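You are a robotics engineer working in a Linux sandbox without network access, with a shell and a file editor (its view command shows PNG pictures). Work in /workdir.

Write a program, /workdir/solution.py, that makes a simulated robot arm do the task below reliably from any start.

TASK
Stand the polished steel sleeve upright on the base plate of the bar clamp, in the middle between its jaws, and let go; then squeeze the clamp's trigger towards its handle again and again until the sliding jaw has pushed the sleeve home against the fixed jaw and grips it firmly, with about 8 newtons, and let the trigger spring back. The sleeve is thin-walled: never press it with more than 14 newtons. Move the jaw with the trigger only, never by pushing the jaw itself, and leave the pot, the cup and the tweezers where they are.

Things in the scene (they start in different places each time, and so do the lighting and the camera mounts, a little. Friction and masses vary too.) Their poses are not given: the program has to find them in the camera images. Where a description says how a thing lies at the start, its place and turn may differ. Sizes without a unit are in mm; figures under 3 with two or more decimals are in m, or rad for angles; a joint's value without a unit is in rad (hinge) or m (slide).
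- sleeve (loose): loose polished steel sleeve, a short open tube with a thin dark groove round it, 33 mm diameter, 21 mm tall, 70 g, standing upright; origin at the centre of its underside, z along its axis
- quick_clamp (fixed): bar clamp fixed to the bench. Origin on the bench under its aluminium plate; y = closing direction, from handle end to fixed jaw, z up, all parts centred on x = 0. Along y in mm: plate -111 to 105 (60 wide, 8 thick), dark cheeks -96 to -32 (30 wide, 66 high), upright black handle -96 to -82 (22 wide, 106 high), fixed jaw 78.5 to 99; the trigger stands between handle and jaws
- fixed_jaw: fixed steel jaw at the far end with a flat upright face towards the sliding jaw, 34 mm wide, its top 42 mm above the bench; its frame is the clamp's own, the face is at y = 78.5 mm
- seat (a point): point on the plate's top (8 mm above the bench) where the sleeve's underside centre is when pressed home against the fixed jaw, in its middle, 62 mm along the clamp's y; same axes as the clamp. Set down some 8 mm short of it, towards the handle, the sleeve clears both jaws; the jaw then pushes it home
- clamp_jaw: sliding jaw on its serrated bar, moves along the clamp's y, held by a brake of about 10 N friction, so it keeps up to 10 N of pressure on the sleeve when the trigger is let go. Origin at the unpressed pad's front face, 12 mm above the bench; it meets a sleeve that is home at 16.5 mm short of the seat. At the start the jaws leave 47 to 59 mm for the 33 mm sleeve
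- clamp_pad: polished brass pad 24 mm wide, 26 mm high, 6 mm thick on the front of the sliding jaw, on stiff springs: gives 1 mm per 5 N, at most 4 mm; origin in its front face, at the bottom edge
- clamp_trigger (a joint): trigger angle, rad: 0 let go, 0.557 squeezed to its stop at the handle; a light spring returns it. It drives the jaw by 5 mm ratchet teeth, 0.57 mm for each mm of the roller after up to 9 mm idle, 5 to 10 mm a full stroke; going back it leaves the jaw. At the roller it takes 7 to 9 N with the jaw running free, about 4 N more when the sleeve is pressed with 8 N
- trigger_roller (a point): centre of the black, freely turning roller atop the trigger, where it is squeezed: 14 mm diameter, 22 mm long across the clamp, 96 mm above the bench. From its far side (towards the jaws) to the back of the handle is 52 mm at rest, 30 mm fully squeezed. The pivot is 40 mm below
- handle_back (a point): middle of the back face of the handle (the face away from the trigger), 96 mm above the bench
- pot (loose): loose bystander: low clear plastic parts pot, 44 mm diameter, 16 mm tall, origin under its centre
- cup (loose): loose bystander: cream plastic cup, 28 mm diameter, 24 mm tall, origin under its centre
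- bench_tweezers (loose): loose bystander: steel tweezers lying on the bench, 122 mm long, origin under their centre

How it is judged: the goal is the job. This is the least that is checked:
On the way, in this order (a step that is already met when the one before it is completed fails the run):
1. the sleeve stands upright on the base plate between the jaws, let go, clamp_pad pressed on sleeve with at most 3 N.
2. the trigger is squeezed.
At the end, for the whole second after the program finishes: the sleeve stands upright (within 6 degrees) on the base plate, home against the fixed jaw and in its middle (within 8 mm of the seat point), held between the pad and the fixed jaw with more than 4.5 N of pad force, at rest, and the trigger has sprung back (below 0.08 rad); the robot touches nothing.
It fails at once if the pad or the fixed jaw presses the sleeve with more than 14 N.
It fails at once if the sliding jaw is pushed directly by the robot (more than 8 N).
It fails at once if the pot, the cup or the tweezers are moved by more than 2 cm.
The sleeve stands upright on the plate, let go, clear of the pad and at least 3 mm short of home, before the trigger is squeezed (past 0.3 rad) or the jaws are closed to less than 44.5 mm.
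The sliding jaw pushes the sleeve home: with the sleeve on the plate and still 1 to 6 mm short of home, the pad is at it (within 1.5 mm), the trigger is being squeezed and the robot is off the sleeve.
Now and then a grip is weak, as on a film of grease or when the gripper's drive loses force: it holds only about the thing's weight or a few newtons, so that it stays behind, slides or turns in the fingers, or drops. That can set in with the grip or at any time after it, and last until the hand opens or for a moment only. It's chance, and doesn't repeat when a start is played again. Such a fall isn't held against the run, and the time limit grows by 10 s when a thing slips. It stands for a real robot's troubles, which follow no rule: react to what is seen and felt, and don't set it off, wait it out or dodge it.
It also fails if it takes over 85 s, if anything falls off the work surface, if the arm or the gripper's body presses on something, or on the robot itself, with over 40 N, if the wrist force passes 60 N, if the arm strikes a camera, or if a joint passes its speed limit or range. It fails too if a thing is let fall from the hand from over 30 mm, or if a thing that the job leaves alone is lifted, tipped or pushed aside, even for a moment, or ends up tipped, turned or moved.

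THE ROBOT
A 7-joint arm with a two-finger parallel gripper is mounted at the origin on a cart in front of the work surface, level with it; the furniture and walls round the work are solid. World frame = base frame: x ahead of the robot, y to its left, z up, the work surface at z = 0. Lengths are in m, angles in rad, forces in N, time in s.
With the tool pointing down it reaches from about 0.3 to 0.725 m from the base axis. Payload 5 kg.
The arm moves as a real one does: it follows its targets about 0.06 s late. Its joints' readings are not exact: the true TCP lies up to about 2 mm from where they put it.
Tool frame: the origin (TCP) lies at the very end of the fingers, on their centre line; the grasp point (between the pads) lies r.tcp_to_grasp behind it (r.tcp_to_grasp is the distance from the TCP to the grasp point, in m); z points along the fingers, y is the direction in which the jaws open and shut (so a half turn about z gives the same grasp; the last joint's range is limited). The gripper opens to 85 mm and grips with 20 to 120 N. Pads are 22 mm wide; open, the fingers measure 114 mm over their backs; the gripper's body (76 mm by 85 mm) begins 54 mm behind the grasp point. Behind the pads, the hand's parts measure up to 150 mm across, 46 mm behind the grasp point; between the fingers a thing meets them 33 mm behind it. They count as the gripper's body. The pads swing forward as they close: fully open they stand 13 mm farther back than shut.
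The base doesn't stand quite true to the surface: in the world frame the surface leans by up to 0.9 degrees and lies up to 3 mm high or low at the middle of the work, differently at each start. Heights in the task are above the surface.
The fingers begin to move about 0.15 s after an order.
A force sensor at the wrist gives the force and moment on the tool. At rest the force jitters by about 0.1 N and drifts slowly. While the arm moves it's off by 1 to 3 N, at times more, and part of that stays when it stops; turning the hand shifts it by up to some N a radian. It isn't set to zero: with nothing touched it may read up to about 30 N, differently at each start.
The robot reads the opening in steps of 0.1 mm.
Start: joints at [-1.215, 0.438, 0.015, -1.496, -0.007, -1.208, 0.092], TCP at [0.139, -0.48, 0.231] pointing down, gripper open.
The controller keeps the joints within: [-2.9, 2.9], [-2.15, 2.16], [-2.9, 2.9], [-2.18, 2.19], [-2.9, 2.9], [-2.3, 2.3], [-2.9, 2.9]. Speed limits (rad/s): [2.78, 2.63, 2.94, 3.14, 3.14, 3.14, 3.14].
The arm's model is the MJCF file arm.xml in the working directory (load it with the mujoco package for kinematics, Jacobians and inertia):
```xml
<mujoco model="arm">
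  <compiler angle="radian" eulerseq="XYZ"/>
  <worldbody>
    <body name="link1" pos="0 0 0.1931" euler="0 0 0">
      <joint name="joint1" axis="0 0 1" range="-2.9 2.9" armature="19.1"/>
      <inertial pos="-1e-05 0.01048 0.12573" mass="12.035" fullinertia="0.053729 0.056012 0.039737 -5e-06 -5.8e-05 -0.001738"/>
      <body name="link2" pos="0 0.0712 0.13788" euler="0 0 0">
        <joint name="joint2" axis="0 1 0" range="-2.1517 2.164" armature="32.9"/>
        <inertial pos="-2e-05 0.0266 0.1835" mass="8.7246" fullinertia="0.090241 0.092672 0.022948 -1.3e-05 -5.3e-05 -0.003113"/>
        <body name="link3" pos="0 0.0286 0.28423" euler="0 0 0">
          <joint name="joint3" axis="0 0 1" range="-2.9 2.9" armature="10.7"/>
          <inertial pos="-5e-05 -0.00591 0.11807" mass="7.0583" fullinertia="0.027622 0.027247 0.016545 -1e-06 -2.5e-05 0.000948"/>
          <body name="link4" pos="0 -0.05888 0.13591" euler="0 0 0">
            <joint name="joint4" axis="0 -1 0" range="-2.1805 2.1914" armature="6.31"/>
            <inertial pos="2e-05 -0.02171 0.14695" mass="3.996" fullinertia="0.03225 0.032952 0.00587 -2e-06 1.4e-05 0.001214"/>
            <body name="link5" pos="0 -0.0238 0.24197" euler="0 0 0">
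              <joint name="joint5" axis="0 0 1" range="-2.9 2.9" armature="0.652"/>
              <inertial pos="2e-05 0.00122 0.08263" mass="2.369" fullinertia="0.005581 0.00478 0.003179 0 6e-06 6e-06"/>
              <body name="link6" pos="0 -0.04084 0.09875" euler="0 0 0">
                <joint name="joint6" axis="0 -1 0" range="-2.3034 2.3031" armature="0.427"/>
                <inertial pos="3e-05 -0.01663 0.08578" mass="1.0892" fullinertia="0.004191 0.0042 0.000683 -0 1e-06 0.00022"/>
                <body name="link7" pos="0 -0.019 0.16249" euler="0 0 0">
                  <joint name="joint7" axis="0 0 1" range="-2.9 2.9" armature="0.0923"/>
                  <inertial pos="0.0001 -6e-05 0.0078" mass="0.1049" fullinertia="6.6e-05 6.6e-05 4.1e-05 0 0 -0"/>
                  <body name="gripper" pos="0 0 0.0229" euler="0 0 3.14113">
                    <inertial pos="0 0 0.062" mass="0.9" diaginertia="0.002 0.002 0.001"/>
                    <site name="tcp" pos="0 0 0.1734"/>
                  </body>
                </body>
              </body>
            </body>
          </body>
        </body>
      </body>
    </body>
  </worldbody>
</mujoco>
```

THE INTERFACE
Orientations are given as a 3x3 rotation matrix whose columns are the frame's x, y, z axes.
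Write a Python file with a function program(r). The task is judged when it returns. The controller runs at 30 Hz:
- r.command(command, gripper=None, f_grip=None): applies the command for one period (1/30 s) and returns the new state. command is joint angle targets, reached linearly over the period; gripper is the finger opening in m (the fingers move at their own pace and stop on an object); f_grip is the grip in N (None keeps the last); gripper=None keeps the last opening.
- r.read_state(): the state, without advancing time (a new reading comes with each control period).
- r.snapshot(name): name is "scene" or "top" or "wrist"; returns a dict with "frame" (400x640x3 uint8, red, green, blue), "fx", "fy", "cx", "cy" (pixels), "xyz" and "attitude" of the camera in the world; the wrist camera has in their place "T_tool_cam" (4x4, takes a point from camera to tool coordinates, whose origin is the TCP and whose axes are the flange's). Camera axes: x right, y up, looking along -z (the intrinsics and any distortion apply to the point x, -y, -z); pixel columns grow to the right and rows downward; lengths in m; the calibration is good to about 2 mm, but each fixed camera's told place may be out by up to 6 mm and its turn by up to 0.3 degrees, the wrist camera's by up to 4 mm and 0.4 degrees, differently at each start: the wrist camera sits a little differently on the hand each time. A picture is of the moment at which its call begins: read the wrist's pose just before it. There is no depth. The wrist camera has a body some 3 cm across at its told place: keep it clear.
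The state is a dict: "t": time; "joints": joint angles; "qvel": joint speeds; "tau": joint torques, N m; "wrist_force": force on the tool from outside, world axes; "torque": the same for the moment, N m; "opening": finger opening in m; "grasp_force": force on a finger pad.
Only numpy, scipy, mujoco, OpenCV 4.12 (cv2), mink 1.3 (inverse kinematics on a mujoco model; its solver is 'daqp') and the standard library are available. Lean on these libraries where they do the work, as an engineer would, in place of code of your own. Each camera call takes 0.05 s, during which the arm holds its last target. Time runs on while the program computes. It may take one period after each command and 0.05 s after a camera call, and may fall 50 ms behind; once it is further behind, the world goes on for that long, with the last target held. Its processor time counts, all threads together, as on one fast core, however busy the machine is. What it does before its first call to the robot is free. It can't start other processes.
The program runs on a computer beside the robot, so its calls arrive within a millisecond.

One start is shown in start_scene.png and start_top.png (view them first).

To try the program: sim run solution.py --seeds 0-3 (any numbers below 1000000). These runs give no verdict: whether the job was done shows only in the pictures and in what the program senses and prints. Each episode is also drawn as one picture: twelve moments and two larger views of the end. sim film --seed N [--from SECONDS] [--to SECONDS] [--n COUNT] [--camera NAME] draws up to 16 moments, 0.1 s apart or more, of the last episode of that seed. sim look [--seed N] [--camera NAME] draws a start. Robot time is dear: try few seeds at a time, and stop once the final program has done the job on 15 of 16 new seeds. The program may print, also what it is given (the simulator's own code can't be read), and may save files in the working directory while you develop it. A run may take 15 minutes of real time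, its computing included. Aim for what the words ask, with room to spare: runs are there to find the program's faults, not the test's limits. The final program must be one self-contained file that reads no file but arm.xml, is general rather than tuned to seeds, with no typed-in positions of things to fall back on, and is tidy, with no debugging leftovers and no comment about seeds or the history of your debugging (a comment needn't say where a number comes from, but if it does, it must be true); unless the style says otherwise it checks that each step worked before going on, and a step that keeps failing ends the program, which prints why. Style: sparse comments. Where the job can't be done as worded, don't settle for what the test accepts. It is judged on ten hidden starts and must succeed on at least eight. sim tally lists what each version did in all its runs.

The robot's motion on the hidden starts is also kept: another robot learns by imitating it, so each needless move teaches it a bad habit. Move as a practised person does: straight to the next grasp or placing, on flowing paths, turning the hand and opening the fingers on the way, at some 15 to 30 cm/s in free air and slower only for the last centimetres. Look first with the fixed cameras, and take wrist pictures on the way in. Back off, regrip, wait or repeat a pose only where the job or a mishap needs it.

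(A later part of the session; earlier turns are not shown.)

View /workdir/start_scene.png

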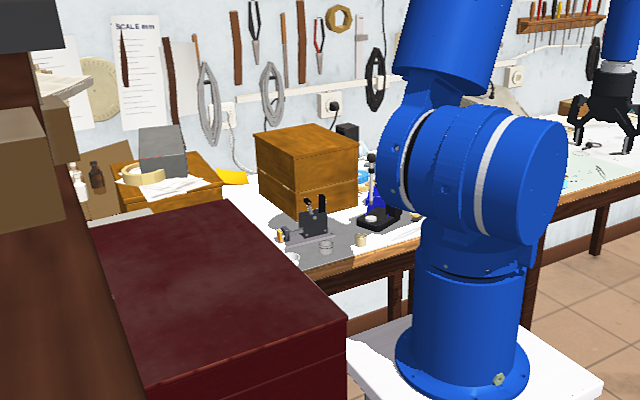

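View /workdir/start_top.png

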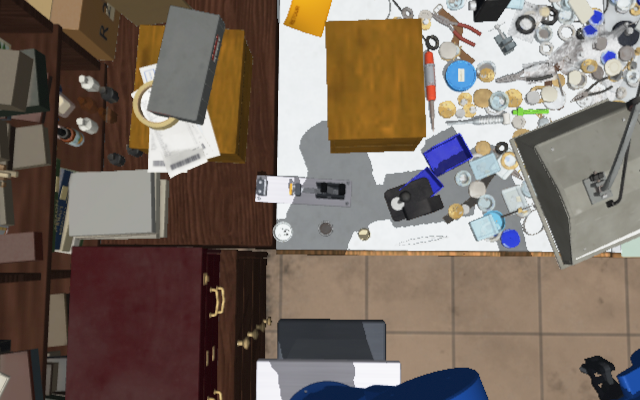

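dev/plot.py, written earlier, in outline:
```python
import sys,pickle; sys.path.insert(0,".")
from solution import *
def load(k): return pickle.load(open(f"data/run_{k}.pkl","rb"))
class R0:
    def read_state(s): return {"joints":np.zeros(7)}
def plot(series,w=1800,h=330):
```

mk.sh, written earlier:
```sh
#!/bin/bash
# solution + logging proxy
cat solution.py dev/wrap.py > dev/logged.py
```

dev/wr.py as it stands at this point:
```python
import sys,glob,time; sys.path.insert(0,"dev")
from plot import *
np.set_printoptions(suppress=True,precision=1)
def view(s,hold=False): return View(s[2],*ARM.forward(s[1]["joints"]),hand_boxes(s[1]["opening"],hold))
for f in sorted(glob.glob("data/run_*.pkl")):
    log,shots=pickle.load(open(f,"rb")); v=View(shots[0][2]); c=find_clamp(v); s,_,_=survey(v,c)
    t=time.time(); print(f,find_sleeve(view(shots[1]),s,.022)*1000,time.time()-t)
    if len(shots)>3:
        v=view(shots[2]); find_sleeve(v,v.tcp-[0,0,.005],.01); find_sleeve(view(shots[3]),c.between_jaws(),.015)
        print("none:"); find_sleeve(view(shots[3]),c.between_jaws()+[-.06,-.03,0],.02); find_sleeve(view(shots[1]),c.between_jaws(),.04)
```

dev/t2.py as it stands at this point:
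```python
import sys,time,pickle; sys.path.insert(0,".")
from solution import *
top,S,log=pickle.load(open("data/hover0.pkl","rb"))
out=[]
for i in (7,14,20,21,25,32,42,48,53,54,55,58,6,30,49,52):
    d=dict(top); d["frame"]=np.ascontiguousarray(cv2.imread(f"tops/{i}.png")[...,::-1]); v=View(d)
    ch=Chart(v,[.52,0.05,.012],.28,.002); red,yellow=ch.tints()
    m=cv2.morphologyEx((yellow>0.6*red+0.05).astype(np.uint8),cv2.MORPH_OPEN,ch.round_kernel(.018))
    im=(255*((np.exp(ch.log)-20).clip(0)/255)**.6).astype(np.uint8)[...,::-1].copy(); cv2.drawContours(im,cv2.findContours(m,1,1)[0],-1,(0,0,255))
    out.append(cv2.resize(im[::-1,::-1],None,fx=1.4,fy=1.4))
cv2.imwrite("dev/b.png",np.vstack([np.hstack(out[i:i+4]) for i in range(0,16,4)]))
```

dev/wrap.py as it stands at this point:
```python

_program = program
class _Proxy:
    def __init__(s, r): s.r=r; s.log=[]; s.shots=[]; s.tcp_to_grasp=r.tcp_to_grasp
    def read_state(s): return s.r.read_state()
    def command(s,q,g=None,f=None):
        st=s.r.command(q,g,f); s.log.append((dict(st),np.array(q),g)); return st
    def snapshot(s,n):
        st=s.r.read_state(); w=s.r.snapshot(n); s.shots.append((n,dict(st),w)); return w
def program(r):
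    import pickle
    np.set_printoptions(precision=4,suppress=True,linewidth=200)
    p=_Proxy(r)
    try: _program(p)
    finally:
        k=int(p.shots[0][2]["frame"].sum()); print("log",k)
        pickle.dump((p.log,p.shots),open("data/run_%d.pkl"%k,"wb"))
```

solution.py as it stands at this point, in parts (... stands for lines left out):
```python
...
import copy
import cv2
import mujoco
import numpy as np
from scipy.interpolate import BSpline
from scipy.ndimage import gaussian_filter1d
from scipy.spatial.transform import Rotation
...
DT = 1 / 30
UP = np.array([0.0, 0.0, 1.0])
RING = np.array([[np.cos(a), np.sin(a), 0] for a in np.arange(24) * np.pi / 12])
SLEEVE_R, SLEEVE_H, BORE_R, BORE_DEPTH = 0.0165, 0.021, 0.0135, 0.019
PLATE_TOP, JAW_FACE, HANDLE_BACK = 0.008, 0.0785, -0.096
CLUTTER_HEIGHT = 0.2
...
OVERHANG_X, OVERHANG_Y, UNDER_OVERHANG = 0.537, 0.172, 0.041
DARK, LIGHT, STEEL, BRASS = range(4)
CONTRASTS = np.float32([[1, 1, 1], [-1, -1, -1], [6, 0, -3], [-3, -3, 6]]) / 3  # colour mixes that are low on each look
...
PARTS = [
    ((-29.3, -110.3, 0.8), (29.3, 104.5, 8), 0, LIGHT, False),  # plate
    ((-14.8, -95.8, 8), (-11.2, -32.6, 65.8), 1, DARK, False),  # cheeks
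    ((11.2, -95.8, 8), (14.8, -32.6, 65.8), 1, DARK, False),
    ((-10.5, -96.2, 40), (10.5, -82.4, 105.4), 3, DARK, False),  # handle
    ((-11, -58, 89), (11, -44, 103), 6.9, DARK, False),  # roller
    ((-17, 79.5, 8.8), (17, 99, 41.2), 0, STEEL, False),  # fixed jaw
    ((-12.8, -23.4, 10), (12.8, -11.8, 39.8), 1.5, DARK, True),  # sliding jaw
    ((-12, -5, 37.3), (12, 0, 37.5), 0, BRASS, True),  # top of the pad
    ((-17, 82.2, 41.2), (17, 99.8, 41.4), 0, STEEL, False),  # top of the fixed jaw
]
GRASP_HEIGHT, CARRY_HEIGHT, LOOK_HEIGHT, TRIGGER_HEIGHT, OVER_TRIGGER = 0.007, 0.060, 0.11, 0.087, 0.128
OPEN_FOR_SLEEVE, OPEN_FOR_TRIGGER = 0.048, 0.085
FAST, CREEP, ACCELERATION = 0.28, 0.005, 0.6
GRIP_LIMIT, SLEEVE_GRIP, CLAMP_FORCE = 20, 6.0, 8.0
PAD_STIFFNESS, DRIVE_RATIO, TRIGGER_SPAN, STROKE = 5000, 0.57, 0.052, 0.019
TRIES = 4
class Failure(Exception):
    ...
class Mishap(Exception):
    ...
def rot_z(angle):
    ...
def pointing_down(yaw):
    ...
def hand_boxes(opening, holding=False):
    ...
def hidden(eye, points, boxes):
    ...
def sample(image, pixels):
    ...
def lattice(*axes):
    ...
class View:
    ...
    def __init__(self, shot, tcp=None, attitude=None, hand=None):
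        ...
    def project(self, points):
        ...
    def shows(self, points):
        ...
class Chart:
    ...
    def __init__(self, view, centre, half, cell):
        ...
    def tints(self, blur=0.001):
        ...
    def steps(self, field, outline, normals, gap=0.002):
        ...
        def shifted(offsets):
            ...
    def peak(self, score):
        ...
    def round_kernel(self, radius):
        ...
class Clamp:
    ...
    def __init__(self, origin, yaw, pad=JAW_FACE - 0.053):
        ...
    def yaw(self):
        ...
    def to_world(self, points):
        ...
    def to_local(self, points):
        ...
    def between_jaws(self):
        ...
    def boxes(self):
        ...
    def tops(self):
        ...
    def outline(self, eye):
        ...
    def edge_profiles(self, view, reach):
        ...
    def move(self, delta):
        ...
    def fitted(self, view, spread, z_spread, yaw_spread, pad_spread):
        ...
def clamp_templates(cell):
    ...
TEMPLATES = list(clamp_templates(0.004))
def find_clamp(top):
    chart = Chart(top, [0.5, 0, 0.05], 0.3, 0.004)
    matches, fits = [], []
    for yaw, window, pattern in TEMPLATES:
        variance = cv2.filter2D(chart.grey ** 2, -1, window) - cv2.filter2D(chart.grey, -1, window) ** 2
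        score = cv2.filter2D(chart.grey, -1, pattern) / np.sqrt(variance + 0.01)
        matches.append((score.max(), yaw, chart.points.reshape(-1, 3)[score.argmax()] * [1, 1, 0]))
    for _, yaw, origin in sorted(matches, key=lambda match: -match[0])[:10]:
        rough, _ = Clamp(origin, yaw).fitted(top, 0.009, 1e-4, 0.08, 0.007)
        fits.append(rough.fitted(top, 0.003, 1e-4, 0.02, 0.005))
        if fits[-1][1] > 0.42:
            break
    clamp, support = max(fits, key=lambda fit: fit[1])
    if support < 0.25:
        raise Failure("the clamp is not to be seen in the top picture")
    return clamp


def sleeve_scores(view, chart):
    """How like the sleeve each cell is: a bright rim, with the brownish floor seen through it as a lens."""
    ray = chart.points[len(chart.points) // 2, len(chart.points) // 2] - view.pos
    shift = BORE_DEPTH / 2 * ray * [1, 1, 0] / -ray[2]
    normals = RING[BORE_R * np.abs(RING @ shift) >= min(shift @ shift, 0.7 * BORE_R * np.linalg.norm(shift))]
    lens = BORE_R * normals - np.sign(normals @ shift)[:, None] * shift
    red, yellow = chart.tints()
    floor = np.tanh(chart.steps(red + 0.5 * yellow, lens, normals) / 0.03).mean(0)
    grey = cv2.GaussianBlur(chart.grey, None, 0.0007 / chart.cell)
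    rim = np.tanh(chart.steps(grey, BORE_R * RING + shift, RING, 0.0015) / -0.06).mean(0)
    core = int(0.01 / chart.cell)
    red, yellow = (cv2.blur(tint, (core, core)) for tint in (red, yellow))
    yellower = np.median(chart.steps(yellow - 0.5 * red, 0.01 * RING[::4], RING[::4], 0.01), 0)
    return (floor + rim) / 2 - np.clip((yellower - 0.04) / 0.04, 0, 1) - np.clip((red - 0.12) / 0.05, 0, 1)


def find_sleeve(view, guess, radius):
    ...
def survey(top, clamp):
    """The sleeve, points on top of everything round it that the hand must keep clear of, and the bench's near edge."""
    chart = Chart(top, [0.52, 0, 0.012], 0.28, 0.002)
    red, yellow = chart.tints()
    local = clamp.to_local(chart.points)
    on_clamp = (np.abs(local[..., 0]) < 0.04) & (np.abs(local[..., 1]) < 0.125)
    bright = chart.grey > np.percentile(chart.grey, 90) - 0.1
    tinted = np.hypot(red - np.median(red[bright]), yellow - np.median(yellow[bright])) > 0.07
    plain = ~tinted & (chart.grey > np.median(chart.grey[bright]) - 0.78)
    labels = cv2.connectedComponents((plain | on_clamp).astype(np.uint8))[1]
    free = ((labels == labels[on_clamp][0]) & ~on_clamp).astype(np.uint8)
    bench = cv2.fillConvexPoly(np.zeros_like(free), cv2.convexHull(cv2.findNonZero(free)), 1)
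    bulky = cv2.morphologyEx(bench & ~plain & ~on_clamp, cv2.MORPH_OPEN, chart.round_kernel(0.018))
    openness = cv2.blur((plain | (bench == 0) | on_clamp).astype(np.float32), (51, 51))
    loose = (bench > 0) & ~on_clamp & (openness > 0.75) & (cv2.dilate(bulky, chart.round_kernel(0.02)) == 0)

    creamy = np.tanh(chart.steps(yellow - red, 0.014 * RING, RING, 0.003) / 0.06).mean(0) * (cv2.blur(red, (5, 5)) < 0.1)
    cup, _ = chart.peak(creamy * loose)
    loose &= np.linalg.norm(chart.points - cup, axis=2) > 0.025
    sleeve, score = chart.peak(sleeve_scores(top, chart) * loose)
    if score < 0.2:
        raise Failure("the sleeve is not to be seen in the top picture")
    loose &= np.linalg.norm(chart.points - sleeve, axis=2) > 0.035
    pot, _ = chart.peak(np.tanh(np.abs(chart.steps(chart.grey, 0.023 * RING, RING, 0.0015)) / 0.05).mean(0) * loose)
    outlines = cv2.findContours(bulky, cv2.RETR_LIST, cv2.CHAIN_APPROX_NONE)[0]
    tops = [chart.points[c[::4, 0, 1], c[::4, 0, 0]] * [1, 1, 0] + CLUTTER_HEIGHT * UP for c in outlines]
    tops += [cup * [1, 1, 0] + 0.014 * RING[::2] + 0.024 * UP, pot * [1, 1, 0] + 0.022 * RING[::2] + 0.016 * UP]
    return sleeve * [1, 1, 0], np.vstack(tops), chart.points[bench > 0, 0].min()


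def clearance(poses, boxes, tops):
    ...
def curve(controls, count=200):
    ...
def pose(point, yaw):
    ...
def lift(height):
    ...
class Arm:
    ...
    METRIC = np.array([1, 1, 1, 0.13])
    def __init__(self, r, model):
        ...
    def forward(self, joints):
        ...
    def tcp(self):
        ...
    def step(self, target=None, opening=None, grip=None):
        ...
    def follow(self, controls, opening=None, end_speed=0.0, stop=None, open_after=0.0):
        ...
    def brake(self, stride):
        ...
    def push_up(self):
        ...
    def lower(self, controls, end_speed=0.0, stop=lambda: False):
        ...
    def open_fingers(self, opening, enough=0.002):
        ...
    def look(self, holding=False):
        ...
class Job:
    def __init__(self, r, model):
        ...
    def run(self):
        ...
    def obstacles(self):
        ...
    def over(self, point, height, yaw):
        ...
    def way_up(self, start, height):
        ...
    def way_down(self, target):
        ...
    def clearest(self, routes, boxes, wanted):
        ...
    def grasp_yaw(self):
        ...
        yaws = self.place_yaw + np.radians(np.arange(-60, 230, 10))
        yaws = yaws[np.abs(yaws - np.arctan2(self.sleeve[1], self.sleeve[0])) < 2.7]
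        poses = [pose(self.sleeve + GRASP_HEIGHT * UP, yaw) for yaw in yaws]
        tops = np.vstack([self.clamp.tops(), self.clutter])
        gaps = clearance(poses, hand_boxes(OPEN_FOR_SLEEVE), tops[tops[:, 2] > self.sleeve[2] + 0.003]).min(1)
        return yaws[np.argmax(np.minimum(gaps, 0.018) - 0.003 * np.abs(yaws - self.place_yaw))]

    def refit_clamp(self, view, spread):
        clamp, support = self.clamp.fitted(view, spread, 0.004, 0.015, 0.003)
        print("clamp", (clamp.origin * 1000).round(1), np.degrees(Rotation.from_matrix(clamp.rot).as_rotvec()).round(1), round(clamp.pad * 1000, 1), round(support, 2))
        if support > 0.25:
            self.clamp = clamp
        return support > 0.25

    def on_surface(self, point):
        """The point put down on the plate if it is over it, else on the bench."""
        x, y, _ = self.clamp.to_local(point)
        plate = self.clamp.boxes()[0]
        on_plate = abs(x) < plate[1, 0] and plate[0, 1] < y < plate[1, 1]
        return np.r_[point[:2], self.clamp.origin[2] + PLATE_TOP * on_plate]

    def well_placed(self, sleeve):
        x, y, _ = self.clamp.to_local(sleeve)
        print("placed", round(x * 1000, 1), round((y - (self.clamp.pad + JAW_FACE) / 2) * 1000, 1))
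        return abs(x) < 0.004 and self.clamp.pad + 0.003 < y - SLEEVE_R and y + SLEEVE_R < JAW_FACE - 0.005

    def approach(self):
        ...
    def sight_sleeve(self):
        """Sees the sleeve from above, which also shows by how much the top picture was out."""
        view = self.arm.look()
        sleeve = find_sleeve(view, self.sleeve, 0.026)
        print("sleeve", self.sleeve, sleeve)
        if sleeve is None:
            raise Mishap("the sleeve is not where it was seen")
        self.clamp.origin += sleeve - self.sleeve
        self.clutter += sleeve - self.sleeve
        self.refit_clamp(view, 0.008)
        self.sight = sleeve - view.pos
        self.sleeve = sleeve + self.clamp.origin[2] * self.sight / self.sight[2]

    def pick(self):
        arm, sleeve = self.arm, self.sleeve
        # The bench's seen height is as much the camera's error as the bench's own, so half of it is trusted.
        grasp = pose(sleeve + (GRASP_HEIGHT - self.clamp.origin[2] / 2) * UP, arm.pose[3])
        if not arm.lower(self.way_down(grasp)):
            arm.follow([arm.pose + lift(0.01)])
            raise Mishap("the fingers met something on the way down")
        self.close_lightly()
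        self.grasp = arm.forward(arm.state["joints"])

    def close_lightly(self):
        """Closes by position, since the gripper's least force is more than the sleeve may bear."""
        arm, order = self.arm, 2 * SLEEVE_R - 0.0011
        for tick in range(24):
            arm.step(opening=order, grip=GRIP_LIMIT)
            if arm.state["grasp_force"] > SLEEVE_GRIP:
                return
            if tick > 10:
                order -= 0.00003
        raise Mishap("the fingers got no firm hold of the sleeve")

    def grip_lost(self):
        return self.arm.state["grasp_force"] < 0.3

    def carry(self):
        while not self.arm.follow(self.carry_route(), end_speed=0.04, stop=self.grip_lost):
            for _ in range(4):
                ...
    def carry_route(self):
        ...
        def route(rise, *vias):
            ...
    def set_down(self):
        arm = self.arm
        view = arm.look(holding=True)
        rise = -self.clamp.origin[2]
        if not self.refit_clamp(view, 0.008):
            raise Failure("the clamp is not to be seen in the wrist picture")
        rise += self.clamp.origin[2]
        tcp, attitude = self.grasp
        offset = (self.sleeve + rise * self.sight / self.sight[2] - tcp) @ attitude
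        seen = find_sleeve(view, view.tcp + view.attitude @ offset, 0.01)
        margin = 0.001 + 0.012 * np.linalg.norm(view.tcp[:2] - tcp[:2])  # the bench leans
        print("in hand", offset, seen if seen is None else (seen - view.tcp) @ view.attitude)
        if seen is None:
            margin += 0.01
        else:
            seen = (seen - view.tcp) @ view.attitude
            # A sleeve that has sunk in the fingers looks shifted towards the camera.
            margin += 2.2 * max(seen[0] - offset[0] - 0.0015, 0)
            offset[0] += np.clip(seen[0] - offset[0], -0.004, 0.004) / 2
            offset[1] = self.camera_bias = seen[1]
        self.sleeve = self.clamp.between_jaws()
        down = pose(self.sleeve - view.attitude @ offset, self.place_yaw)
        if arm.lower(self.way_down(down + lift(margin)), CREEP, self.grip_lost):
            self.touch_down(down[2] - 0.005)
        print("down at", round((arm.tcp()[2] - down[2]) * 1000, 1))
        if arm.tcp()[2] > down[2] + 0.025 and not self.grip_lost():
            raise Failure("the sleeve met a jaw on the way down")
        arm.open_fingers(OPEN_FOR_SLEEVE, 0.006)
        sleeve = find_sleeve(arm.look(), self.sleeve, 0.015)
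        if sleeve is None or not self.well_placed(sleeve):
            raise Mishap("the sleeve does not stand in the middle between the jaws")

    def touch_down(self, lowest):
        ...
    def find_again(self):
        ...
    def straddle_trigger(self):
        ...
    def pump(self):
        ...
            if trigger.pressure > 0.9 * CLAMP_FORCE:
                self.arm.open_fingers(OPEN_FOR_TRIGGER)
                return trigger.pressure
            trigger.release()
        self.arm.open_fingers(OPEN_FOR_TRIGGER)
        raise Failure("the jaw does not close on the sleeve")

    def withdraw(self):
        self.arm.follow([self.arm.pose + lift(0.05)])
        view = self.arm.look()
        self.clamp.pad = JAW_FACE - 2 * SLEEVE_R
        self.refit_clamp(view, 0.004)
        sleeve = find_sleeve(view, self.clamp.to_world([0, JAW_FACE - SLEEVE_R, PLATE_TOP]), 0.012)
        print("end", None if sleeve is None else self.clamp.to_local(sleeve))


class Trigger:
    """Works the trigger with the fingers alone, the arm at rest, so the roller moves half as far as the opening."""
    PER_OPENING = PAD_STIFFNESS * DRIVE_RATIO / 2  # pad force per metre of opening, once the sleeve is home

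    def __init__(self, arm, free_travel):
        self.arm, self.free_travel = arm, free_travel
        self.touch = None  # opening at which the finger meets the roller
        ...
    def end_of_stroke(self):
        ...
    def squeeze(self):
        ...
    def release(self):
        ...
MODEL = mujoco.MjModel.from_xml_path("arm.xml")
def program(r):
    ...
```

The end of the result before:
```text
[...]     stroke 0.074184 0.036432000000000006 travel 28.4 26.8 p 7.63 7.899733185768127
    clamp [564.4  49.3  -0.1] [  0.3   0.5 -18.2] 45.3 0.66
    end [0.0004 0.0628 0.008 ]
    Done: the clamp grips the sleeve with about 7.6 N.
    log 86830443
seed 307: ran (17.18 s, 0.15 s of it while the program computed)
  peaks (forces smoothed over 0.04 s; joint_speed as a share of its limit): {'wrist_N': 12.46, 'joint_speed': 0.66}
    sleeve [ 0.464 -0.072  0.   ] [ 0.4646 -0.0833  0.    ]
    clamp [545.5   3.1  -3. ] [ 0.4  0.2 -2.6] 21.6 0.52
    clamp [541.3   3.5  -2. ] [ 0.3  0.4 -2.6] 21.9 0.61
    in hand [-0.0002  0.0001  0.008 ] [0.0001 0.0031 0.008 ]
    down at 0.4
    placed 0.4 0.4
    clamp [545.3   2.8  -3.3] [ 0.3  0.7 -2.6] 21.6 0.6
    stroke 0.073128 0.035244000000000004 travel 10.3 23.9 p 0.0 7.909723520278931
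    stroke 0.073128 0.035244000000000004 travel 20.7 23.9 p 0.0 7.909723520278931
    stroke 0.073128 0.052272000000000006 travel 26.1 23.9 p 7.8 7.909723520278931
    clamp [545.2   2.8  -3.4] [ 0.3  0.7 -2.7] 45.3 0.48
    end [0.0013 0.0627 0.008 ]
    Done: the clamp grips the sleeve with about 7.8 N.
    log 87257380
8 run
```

```bash
cd /workdir; python - <<'E'
import sys; sys.path.insert(0,"dev")
from plot import *
np.set_printoptions(suppress=True,precision=4)
def view(s,hold=False): return View(s[2],*ARM.forward(s[1]["joints"]),hand_boxes(s[1]["opening"],hold))
out=[]
for k in (84921868,86861614):
    log,shots=load(k); v=View(shots[0][2]); c=find_clamp(v); s,_,_=survey(v,c); print(c.origin,s,find_sleeve(view(shots[1]),s,.05))
    im=cv2.resize(shots[0][2]["frame"][...,::-1],None,fx=3,fy=3,interpolation=cv2.INTER_CUBIC); cv2.circle(im,tuple(((v.project(s+[0,0,.012])+.5)*3).astype(int).tolist()),3,(0,0,255),-1)
    out.append(np.hstack([im[420:820,700:1340],shots[1][2]["frame"][...,::-1],shots[2][2]["frame"][...,::-1]]))
cv2.imwrite("dev/b.png",np.vstack(out))
for k in (83741448,87839126):
    log,shots=load(k); t=arrays(log)[0]; d=np.diff(t); print(t[0],[(round(t[i],2),round(d[i],3)) for i in np.flatnonzero(d>.04)])
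E
```

View /workdir/dev/b.png

```text
score 0.38
[ 0.5493  0.0119 -0.    ] [ 0.434 -0.122  0.   ] None
score 0.92
[0.4617 0.1588 0.    ] [ 0.464 -0.052  0.   ] [ 0.4644 -0.0614  0.    ]
0.4917 [(np.float64(3.02), np.float64(0.083)), (np.float64(5.94), np.float64(0.083)), (np.float64(7.89), np.float64(0.083)), (np.float64(9.54), np.float64(0.083))]
0.325 [(np.float64(2.92), np.float64(0.083)), (np.float64(5.88), np.float64(0.083)), (np.float64(7.59), np.float64(0.083)), (np.float64(9.24), np.float64(0.083))]
```

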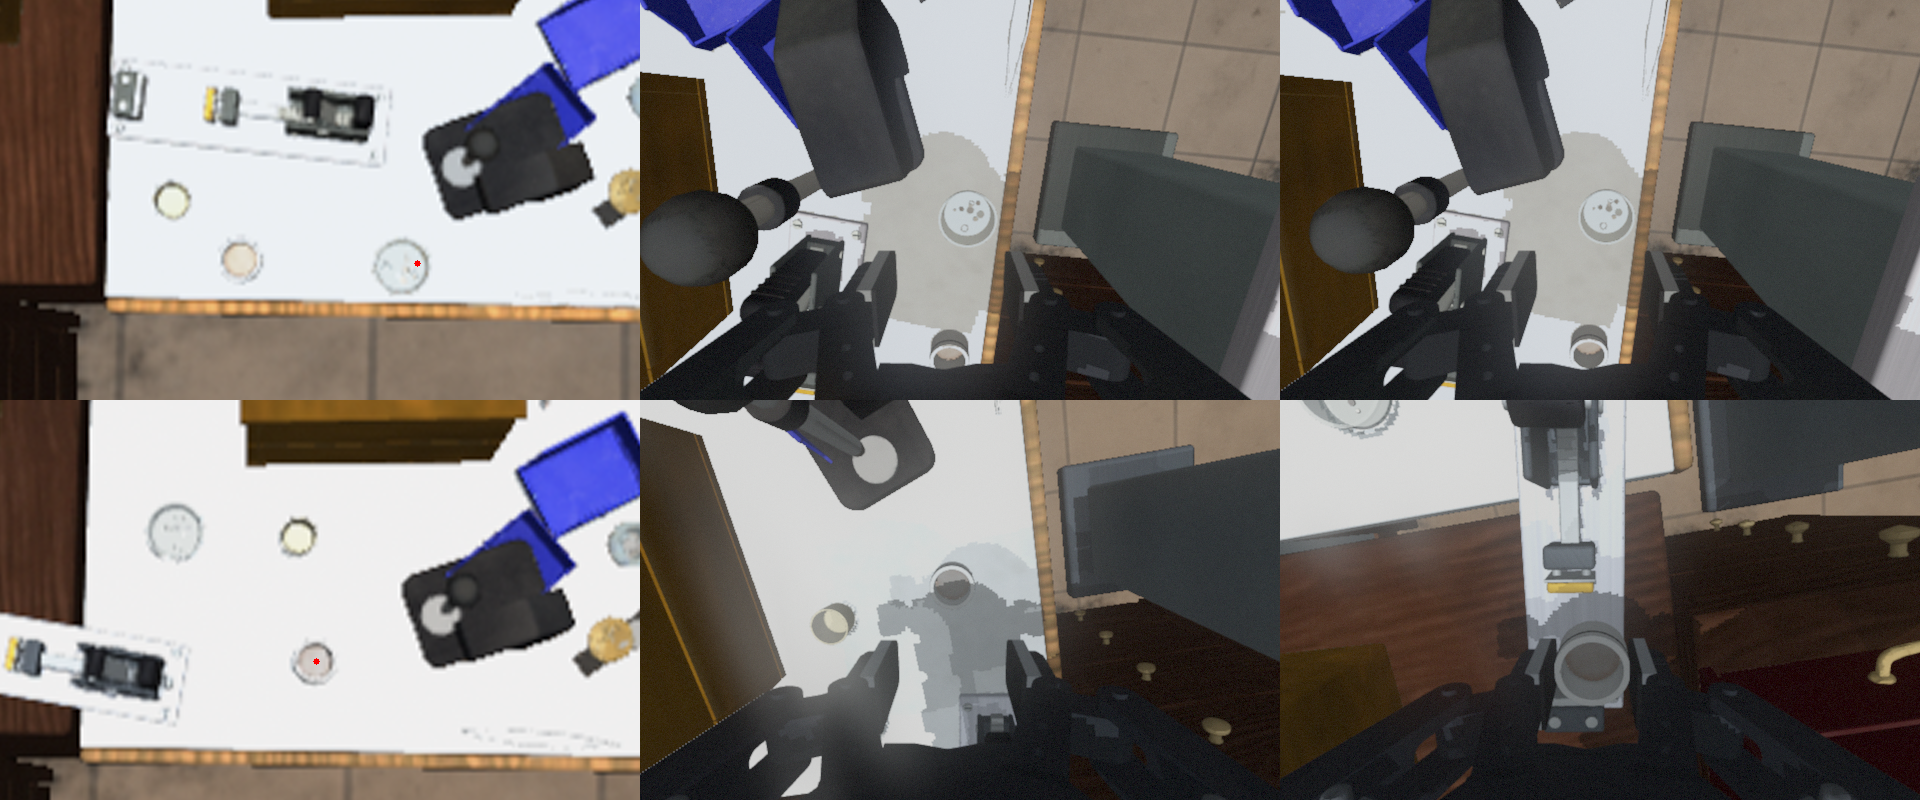

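```bash
cd /workdir; cat > dev/topall.py <<'E'
import sys,pickle,glob,os; sys.path.insert(0,".")
src=open("solution.py").read().replace("    if score < 0.2:\n","    LOG.append((score,chart.peak(sleeve_scores(top, chart) * loose*(np.linalg.norm(chart.points - sleeve, axis=2) > 0.012))[1],cup))\n    if score < 0.2:\n")
LOG=[]; exec(src)
T={}
for f in sorted(glob.glob("data/run_*.pkl")): T[f[9:-4]]=pickle.load(open(f,"rb"))[1][0][2]
top=pickle.load(open("data/hover0.pkl","rb"))[0]
for f in glob.glob("tops/*.png"): T[f[5:-4]]=dict(top,frame=np.ascontiguousarray(cv2.imread(f)[...,::-1]))
R=[];ims=[]
for k,s in T.items():
    v=View(s)
    try: c=find_clamp(v); sl,_,_=survey(v,c)
    except Failure as e: print(k,e); continue
    R.append((round(LOG[-1][0]-LOG[-1][1],2),round(LOG[-1][0],2),k,round(c.fitted(v,.003,1e-4,.02,.005)[1],2),round(np.degrees(c.yaw))))
    cr=lambda p:cv2.resize(cv2.getRectSubPix(s["frame"],(24,24),tuple(v.project(p*[1,1,0]+[0,0,.012]))),(40,40))
    ims.append(np.hstack([cr(sl),cr(LOG[-1][2]),np.zeros((40,4,3),np.uint8)])[...,::-1])
print(sorted(R)[:8]); print(sorted(R,key=lambda r:r[3])[:4],min(r[4] for r in R),max(r[4] for r in R),len(R))
while len(ims)%20: ims.append(ims[0]*0)
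cv2.imwrite("dev/a.png",np.vstack([np.hstack(ims[i:i+20]) for i in range(0,len(ims),20)]))
E
python - <<'E'
exec(open("dev/ed.py").read())
rep("chart.steps(yellow - 0.5 * red, 0.01","chart.steps(yellow - red, 0.01"); rep("(yellower - 0.04) / 0.04","(yellower - 0.025) / 0.05")
rep("""        if support > 0.25:
            self.clamp = clamp
        return support > 0.25""","""        if support > 0.33:
            self.clamp = clamp
        return support > 0.33""")
save()
E
for s in $(seq 400 499); do p=$(sim look --seed $s --camera top | awk '{print $2}'); mv $p tops/$s.png; done;  OMP_NUM_THREADS=1 python dev/topall.py
```

View /workdir/dev/a.png

```text
443 the clamp is not to be seen in the top picture
[(0.14, 0.28, '78', 0.55, -13), (0.16, 0.36, '84921868', 0.48, -5), (0.19, 0.31, '85175062', 0.53, -12), (0.2, 0.39, '95', 0.45, -5), (0.27, 0.55, '467', 0.52, -9), (0.28, 0.51, '403', 0.44, -3), (0.28, 0.61, '28', 0.66, 1), (0.29, 0.7, '450', 0.46, -15)]
[(0.39, 0.73, '71', 0.35, -15), (0.52, 0.7, '404', 0.37, -11), (0.58, 0.77, '434', 0.37, -11), (0.53, 0.77, '179', 0.38, -1)] -19 1 317
```

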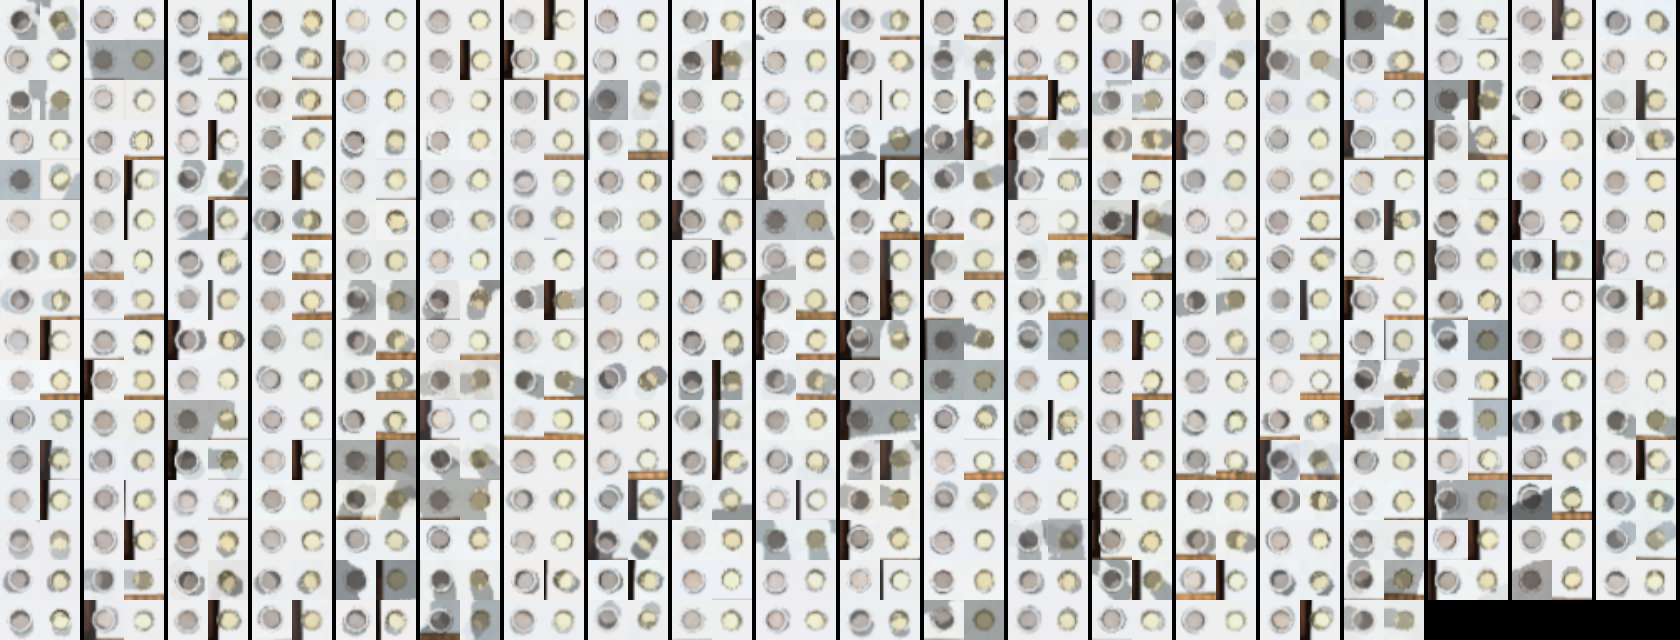

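View /workdir/tops/443.png

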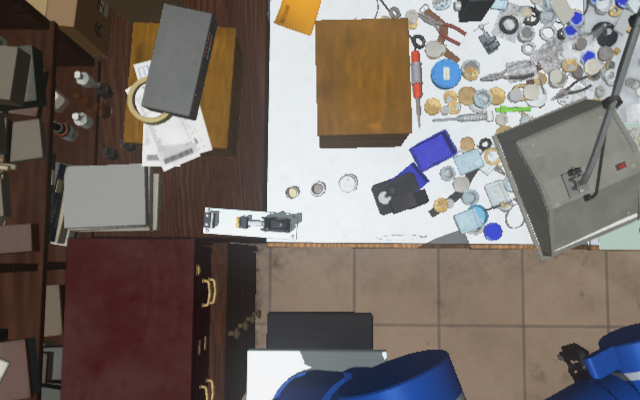

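```bash
cd /workdir; cat > dev/t2.py <<'E'
import sys,pickle; sys.path.insert(0,".")
from solution import *
np.set_printoptions(precision=3,suppress=True)
top=pickle.load(open("data/hover0.pkl","rb"))[0]
for k in (443,21,48):
  v=View(dict(top,frame=np.ascontiguousarray(cv2.imread(f"tops/{k}.png")[...,::-1])))
  chart = Chart(v, [0.5, 0, 0.05], 0.3, 0.004); M=[]
  for yaw, window, pattern in TEMPLATES:
        variance = cv2.filter2D(chart.grey ** 2, -1, window) - cv2.filter2D(chart.grey, -1, window) ** 2
        score = cv2.filter2D(chart.grey, -1, pattern) / np.sqrt(variance + 0.01)
        M.append((score.max(), yaw, chart.points.reshape(-1, 3)[score.argmax()] * [1, 1, 0]))
  for sc,yaw,o in sorted(M,key=lambda m:-m[0])[:7]:
    c,_=Clamp(o,yaw).fitted(v,.009,1e-4,.08,.007); c,su=c.fitted(v,.003,1e-4,.02,.005); print(k,round(sc,2),round(np.degrees(yaw)),o,c.origin,round(su,2))
E
python dev/t2.py
```

```text
443 0.54 -172 [0.472 0.048 0.   ] [0.47  0.039 0.   ] 0.1
443 0.54 -180 [0.46  0.048 0.   ] [ 0.454  0.039 -0.   ] 0.18
443 0.54 172 [0.452 0.048 0.   ] [ 0.454  0.039 -0.   ] 0.16
443 0.53 -7 [0.652 0.056 0.   ] [0.654 0.06  0.   ] 0.1
443 0.53 0 [0.644 0.056 0.   ] [0.648 0.054 0.   ] 0.11
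443 0.53 7 [0.636 0.056 0.   ] [0.645 0.055 0.   ] 0.1
443 0.52 135 [ 0.604 -0.048  0.   ] [ 0.605 -0.049  0.   ] 0.12
21 0.6 -15 [0.464 0.136 0.   ] [ 0.463  0.133 -0.   ] 0.61
21 0.58 165 [0.428 0.012 0.   ] [ 0.425 -0.002 -0.   ] 0.18
21 0.58 172 [0.436 0.012 0.   ] [ 0.425 -0.001 -0.   ] 0.17
21 0.56 158 [0.42  0.016 0.   ] [ 0.421 -0.    -0.   ] 0.14
21 0.56 -68 [ 0.664 -0.232  0.   ] [ 0.673 -0.243  0.   ] 0.21
21 0.55 -82 [ 0.668 -0.248  0.   ] [ 0.665 -0.251 -0.   ] 0.19
21 0.54 -7 [0.624 0.056 0.   ] [ 0.621  0.056 -0.   ] 0.11
48 0.67 -7 [0.444 0.168 0.   ] [ 0.444  0.169 -0.   ] 0.75
48 0.65 172 [0.428 0.04  0.   ] [0.425 0.03  0.   ] 0.24
48 0.61 -180 [0.436 0.04  0.   ] [0.429 0.029 0.   ] 0.21
48 0.58 7 [0.612 0.044 0.   ] [0.62  0.047 0.   ] 0.1
48 0.56 165 [0.42  0.044 0.   ] [0.424 0.03  0.   ] 0.25
48 0.55 0 [0.62  0.048 0.   ] [0.62  0.047 0.   ] 0.11
48 0.54 15 [0.604 0.044 0.   ] [ 0.611  0.051 -0.   ] 0.09
```

```bash
cd /workdir; python - <<'E'
exec(open("dev/ed.py").read())
between("    matches, fits = [], []","        matches.append",'''    # Only small dark things count, not the dark furniture.
    grey = -cv2.morphologyEx(chart.grey, cv2.MORPH_BLACKHAT, chart.round_kernel(0.026))
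    matches, fits = [], []
    for yaw, window, pattern in TEMPLATES:
        variance = cv2.filter2D(grey ** 2, -1, window) - cv2.filter2D(grey, -1, window) ** 2
        score = cv2.filter2D(grey, -1, pattern) / np.sqrt(variance + 0.01)
''')
rep("Chart(top, [0.5, 0, 0.05], 0.3, 0.004)","Chart(top, [0.5, 0, 0.05], 0.32, 0.004)")
save()
E
sed -i 's/^  chart = .*/  chart = Chart(v, [0.5, 0, 0.05], 0.32, 0.004); M=[]; chart.grey=-cv2.morphologyEx(chart.grey, cv2.MORPH_BLACKHAT, chart.round_kernel(0.026))/; s/\[:7\]/[:4]/' dev/t2.py; python dev/t2.py; OMP_NUM_THREADS=1 python dev/topall.py
```

```text
443 0.63 0 [0.46  0.172 0.   ] [ 0.464  0.179 -0.   ] 0.7
443 0.61 -7 [0.464 0.172 0.   ] [ 0.463  0.179 -0.   ] 0.69
443 0.56 172 [0.452 0.048 0.   ] [ 0.454  0.039 -0.   ] 0.16
443 0.54 -172 [0.468 0.048 0.   ] [ 0.468  0.039 -0.   ] 0.1
21 0.67 -15 [0.46  0.136 0.   ] [ 0.463  0.133 -0.   ] 0.61
21 0.62 165 [0.428 0.012 0.   ] [ 0.425 -0.002 -0.   ] 0.18
21 0.6 158 [0.42  0.016 0.   ] [ 0.421 -0.    -0.   ] 0.14
21 0.58 -22 [0.468 0.132 0.   ] [ 0.463  0.133 -0.   ] 0.61
48 0.68 -7 [0.444 0.168 0.   ] [ 0.444  0.169 -0.   ] 0.75
48 0.65 172 [0.428 0.04  0.   ] [0.425 0.03  0.   ] 0.24
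48 0.6 -180 [0.436 0.04  0.   ] [0.429 0.029 0.   ] 0.21
48 0.6 7 [0.612 0.044 0.   ] [0.62  0.047 0.   ] 0.1
96 the clamp is not to be seen in the top picture
[(0.14, 0.28, '78', 0.55, -13), (0.16, 0.36, '84921868', 0.48, -5), (0.19, 0.31, '85175062', 0.53, -12), (0.2, 0.39, '95', 0.45, -5), (0.27, 0.55, '467', 0.52, -9), (0.28, 0.51, '403', 0.44, -3), (0.28, 0.61, '28', 0.66, 1), (0.29, 0.7, '450', 0.46, -15)]
[(0.39, 0.73, '71', 0.35, -15), (0.58, 0.77, '434', 0.37, -11), (0.53, 0.77, '179', 0.38, -1), (0.52, 0.7, '404', 0.38, -11)] -19 1 317
```

```bash
cd /workdir; sed -i 's/(443,21,48)/(96,)/; s/\[:4\]/[:10]/' dev/t2.py; python dev/t2.py
```

View /workdir/tops/96.png

```text
96 0.55 7 [ 0.488 -0.076  0.   ] [ 0.49  -0.078 -0.   ] 0.12
96 0.54 22 [ 0.512 -0.068  0.   ] [ 0.512 -0.071 -0.   ] 0.15
96 0.53 0 [ 0.488 -0.072  0.   ] [ 0.504 -0.058 -0.   ] 0.1
96 0.51 -60 [ 0.564 -0.088  0.   ] [ 0.572 -0.086 -0.   ] 0.11
96 0.51 -165 [ 0.196 -0.24   0.   ] [ 0.189 -0.245  0.   ] 0.09
96 0.5 -68 [ 0.568 -0.096  0.   ] [ 0.568 -0.1    0.   ] 0.12
96 0.5 -7 [ 0.188 -0.108  0.   ] [ 0.186 -0.11   0.   ] 0.1
96 0.48 -172 [ 0.188 -0.236  0.   ] [ 0.188 -0.247  0.   ] 0.09
96 0.48 15 [0.624 0.052 0.   ] [ 0.637  0.055 -0.   ] 0.08
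96 0.47 -15 [ 0.196 -0.116  0.   ] [ 0.207 -0.112 -0.   ] 0.07
```

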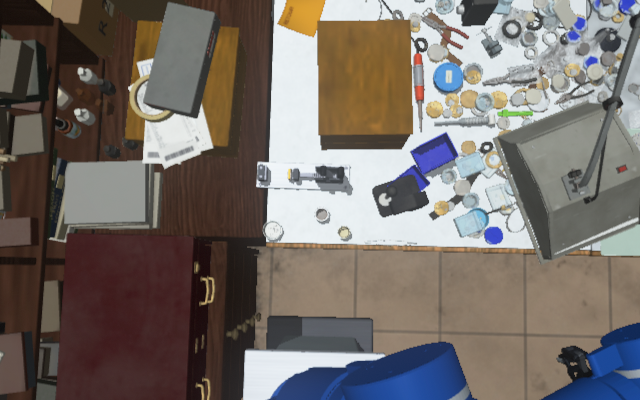

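```bash
cd /workdir; python - <<'E'
exec(open("dev/ed.py").read())
between("    # Only small dark things","        matches.append",'''    grey = chart.grey
    brass = cv2.morphologyEx(chart.tints()[1], cv2.MORPH_TOPHAT, chart.round_kernel(0.009))
    brass = cv2.dilate(np.tanh(brass * (grey > np.percentile(grey, 90) - 0.7) / 0.2), chart.round_kernel(0.013))
    matches, fits = [], []
    for yaw, window, pattern in TEMPLATES:
        variance = cv2.filter2D(grey ** 2, -1, window) - cv2.filter2D(grey, -1, window) ** 2
        score = cv2.filter2D(grey, -1, pattern) / np.sqrt(variance + 0.01)
        score += 0.25 * np.roll(brass, np.rint(rot_z(yaw)[:2, 1] * -0.022 / chart.cell).astype(int), (0, 1))
''')
save()
s=open("dev/topall.py").read().replace("LOG=[];","src=src.replace('    clamp, support = max(fits','    RK.append((int(np.argmax([f[1] for f in fits])),round(max(m[0] for m in matches)-max(m[0] for m in matches if abs(m[1])>.6),2)))\\n    clamp, support = max(fits'); RK=[]; LOG=[];")+"print(sorted(RK)[-6:],sorted(r[1] for r in RK)[:8])\n"
open("dev/topall.py","w").write(s)
E
OMP_NUM_THREADS=1 python dev/topall.py
```

```text
[(0.14, 0.28, '78', 0.55, -13), (0.16, 0.36, '84921868', 0.48, -5), (0.19, 0.31, '85175062', 0.53, -12), (0.2, 0.39, '95', 0.45, -5), (0.27, 0.55, '467', 0.52, -9), (0.28, 0.51, '403', 0.44, -3), (0.28, 0.61, '28', 0.66, 1), (0.29, 0.7, '450', 0.46, -15)]
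[(0.39, 0.73, '71', 0.35, -15), (0.52, 0.7, '404', 0.37, -11), (0.58, 0.77, '434', 0.37, -11), (0.53, 0.77, '179', 0.38, -1)] -19 1 318
[(1, np.float32(0.3)), (1, np.float32(0.31)), (2, np.float32(0.13)), (2, np.float32(0.22)), (2, np.float32(0.26)), (2, np.float32(0.28))] [np.float32(0.02), np.float32(0.06), np.float32(0.07), np.float32(0.08), np.float32(0.1), np.float32(0.1), np.float32(0.1), np.float32(0.1)]
```

```bash
cd /workdir; python - <<'E'
exec(open("dev/ed.py").read())
import re
s="".join(l for l in s.splitlines(True) if not re.match(r'\s*print\("',l))
between("    def close_lightly","    def grip_lost",'''    def close_lightly(self):
        """Closes by position, since the gripper's least force is more than the sleeve may bear."""
        arm = self.arm
        for _ in range(2):
            for tick in range(24):
                arm.step(opening=2 * SLEEVE_R - 0.0011 - 0.00003 * max(tick - 10, 0), grip=GRIP_LIMIT)
                if arm.state["grasp_force"] > SLEEVE_GRIP:
                    return
            arm.open_fingers(OPEN_FOR_SLEEVE, 0.006)
        raise Mishap("the fingers got no firm hold of the sleeve")

''')
rep("""        if not arm.lower(self.way_down(grasp)):""","""        x, y, _ = self.clamp.to_local(sleeve)
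        if abs(x) < 0.06 and abs(y) < 0.14:
            grasp[2] = max(grasp[2], PLATE_TOP + 0.004 + self.clamp.origin[2] / 2)
        if not arm.lower(self.way_down(grasp)):""")
between("    def withdraw","class Trigger",'''    def withdraw(self):
        """Lifts the hand off and checks that it was the sleeve, home against the fixed jaw, that stopped the pad."""
        self.arm.follow([self.arm.pose + lift(0.05)])
        home = self.clamp.pad = JAW_FACE - 2 * SLEEVE_R
        if self.refit_clamp(self.arm.look(), 0.004, 0.008) and abs(self.clamp.pad - home) > 0.003:
            raise Failure("the pad has stopped, but not where the sleeve would be home")


''')
rep("def refit_clamp(self, view, spread):","def refit_clamp(self, view, spread=0.008, pad_spread=0.003):")
rep("0.004, 0.015, 0.003)","0.004, 0.015, pad_spread)")
s=s.replace("refit_clamp(view, 0.008)","refit_clamp(view)")
save()
E
cat > dev/wrap.py <<'E'

import os, pickle
_program = program
_DROP = None
def _spy(obj,name,fmt):
    f=getattr(obj,name)
    def g(*a,**k):
        try: out=f(*a,**k)
        finally: pass
        print("  ",name,fmt(a,out)); return out
    setattr(obj,name,g)
_spy(Job,"refit_clamp",lambda a,o:(o,(a[0].clamp.origin*1000).round(1),float(round(a[0].clamp.pad*1000,1))))
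_spy(Job,"well_placed",lambda a,o:(o,((a[0].clamp.to_local(a[1])-a[0].clamp.to_local(a[0].clamp.between_jaws()))*1000).round(1)))
_spy(Trigger,"squeeze",lambda a,o:np.round([a[0].touch*1e3,a[0].travel*1e3,a[0].free_travel*1e3,a[0].pressure],1))
_w=Job.withdraw
def _withdraw(self):
    _w(self); s=find_sleeve(self.arm.look(),self.clamp.to_world([0,.062,.008]),.012); print("   end",None if s is None else (self.clamp.to_local(s)*1000).round(1))
Job.withdraw=_withdraw
class _Proxy:
    def __init__(s, r): s.r=r; s.log=[]; s.shots=[]; s.t0=None; s.done=False
    def read_state(s): return s.r.read_state()
    def command(s,q,g=None,f=None):
        t=s.r.read_state()["t"]
        if _DROP is not None and s.t0 is not None and not s.done and t>s.t0+_DROP: g=.0335; s.done=True; print("   loosened",t)
        st=s.r.command(q,g,f); s.log.append((dict(st),np.array(q),g))
        if s.t0 is None and st["grasp_force"]>6: s.t0=t
        return st
    def snapshot(s,n):
        st=s.r.read_state(); w=s.r.snapshot(n); s.shots.append((n,dict(st),w)); return w
def program(r):
    np.set_printoptions(precision=4,suppress=True,linewidth=200)
    p=_Proxy(r)
    try: _program(p)
    finally:
        k=int(p.shots[0][2]["frame"].sum()); print("log",k,"max grip",round(max(l[0]["grasp_force"] for l in p.log),1))
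        pickle.dump((p.log,p.shots),open("data/run_%d.pkl"%k,"wb"))
E
dev/mk.sh; for x in "0.0 1" "0.6 2" "1.0 3" "1.35 4"; do set -- $x; sed "s/^_DROP = None/_DROP = $1/" dev/logged.py > dev/drop.py; sim run dev/drop.py --seeds $2; done
```

```text
seed 1: ran (20.67 s, 0.17 s of it while the program computed)
  peaks (forces smoothed over 0.04 s; joint_speed as a share of its limit): {'wrist_N': 12.47, 'joint_speed': 0.67}
  printed:
       refit_clamp (True, array([536.6,  49.3,  -0.7]), 25.2)
       loosened 4.5
    Mishap: the sleeve slipped from the fingers.
       refit_clamp (True, array([536.4,  49.1,  -0.4]), 25.1)
       well_placed (np.False_, array([-114.7,  -20. ,   -7.8]))
       refit_clamp (True, array([535.5,  48.3,  -1.1]), 25.7)
       well_placed (np.True_, array([-0.4,  0.3,  0. ]))
       refit_clamp (True, array([530.1,  51.9,  -1.3]), 25.2)
       squeeze [74.2  6.7 20.3  0. ]
       squeeze [74.2 17.  20.3  0. ]
       squeeze [74.2 22.8 20.3  7.8]
       refit_clamp (True, array([529.9,  51.8,  -1.2]), 45.4)
       end [-0.3 63.3  8. ]
    Done: the clamp grips the sleeve with about 7.8 N.
    log 85629556 max grip 10.1
seed 1 drawn, picture: /workdir/pics/film_27_1.png
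1 run
seed 2: ran (21.57 s, 0.16 s of it while the program computed)
  peaks (forces smoothed over 0.04 s; joint_speed as a share of its limit): {'wrist_N': 12.51, 'joint_speed': 0.69}
  printed:
       refit_clamp (True, array([553.6,  44.4,  -2. ]), 22.0)
       loosened 4.7583
    Mishap: the sleeve slipped from the fingers.
       refit_clamp (True, array([555.3,  45.1,  -0.9]), 21.9)
       well_placed (np.False_, array([-60.9, -41.4,  -7.8]))
       refit_clamp (True, array([556.1,  44.9,  -1. ]), 22.2)
       well_placed (np.True_, array([ 0.5, -0.2, -0. ]))
       refit_clamp (True, array([552.4,  43.4,  -2.2]), 22.0)
       squeeze [74.2  9.7 23.5  0. ]
       squeeze [74.2 20.  23.5  0. ]
       squeeze [74.2 25.6 23.5  7.8]
       refit_clamp (True, array([552.3,  43.5,  -2.3]), 45.2)
       end [-0.1 61.9  8. ]
    Done: the clamp grips the sleeve with about 7.8 N.
    log 84964679 max grip 12.2
seed 2 drawn, picture: /workdir/pics/film_28_2.png
1 run
seed 3: ran (19.2 s, 0.2 s of it while the program computed)
  peaks (forces smoothed over 0.04 s; joint_speed as a share of its limit): {'wrist_N': 12.45, 'joint_speed': 0.66}
  printed:
       refit_clamp (True, array([570.6,  51.1,   0.2]), 27.5)
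       loosened 5.2667
    Mishap: the sleeve slipped from the fingers.
       refit_clamp (True, array([571. ,  49.8,   0.6]), 27.7)
       well_placed (np.False_, array([-20.3,   1.9,   0.1]))
       refit_clamp (True, array([570.7,  50. ,   1.2]), 27.4)
       well_placed (np.True_, array([-0.4,  0.3,  0. ]))
       refit_clamp (True, array([570. ,  51.7,  -0.6]), 27.4)
       squeeze [72.1  9.7 18.1  0. ]
       squeeze [72.1 20.  18.1  7.7]
       refit_clamp (True, array([570. ,  51.7,  -0.7]), 45.4)
       end None
    Done: the clamp grips the sleeve with about 7.7 N.
    log 81013721 max grip 10.0
seed 3 drawn, picture: /workdir/pics/film_29_3.png
1 run
seed 4: ran (20.93 s, 0.15 s of it while the program computed)
  peaks (forces smoothed over 0.04 s; joint_speed as a share of its limit): {'wrist_N': 12.36, 'joint_speed': 0.66}
  printed:
       refit_clamp (True, array([557.1,  22.8,  -2.5]), 29.1)
       loosened 5.6167
       refit_clamp (True, array([556.5,  20.4,  -0.9]), 29.0)
    Mishap: the sleeve does not stand in the middle between the jaws.
       refit_clamp (True, array([556.6,  20.1,  -1.6]), 29.3)
       well_placed (np.False_, array([17.2,  7.9,  0.2]))
       refit_clamp (True, array([556.3,  20.1,  -2.6]), 29.4)
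       well_placed (np.True_, array([0.3, 0.5, 0. ]))
       refit_clamp (True, array([555.7,  22.5,  -2.3]), 29.2)
       squeeze [73.1  7.9 16.3  0. ]
       squeeze [73.1 18.2 16.3  6.2]
       squeeze [73.1 19.3 16.3  7.8]
       refit_clamp (True, array([555.5,  22.5,  -2.2]), 45.2)
       end [ 1.1 62.9  8. ]
    Done: the clamp grips the sleeve with about 7.8 N.
    log 87653610 max grip 10.8
seed 4 drawn, picture: /workdir/pics/film_30_4.png
1 run
```

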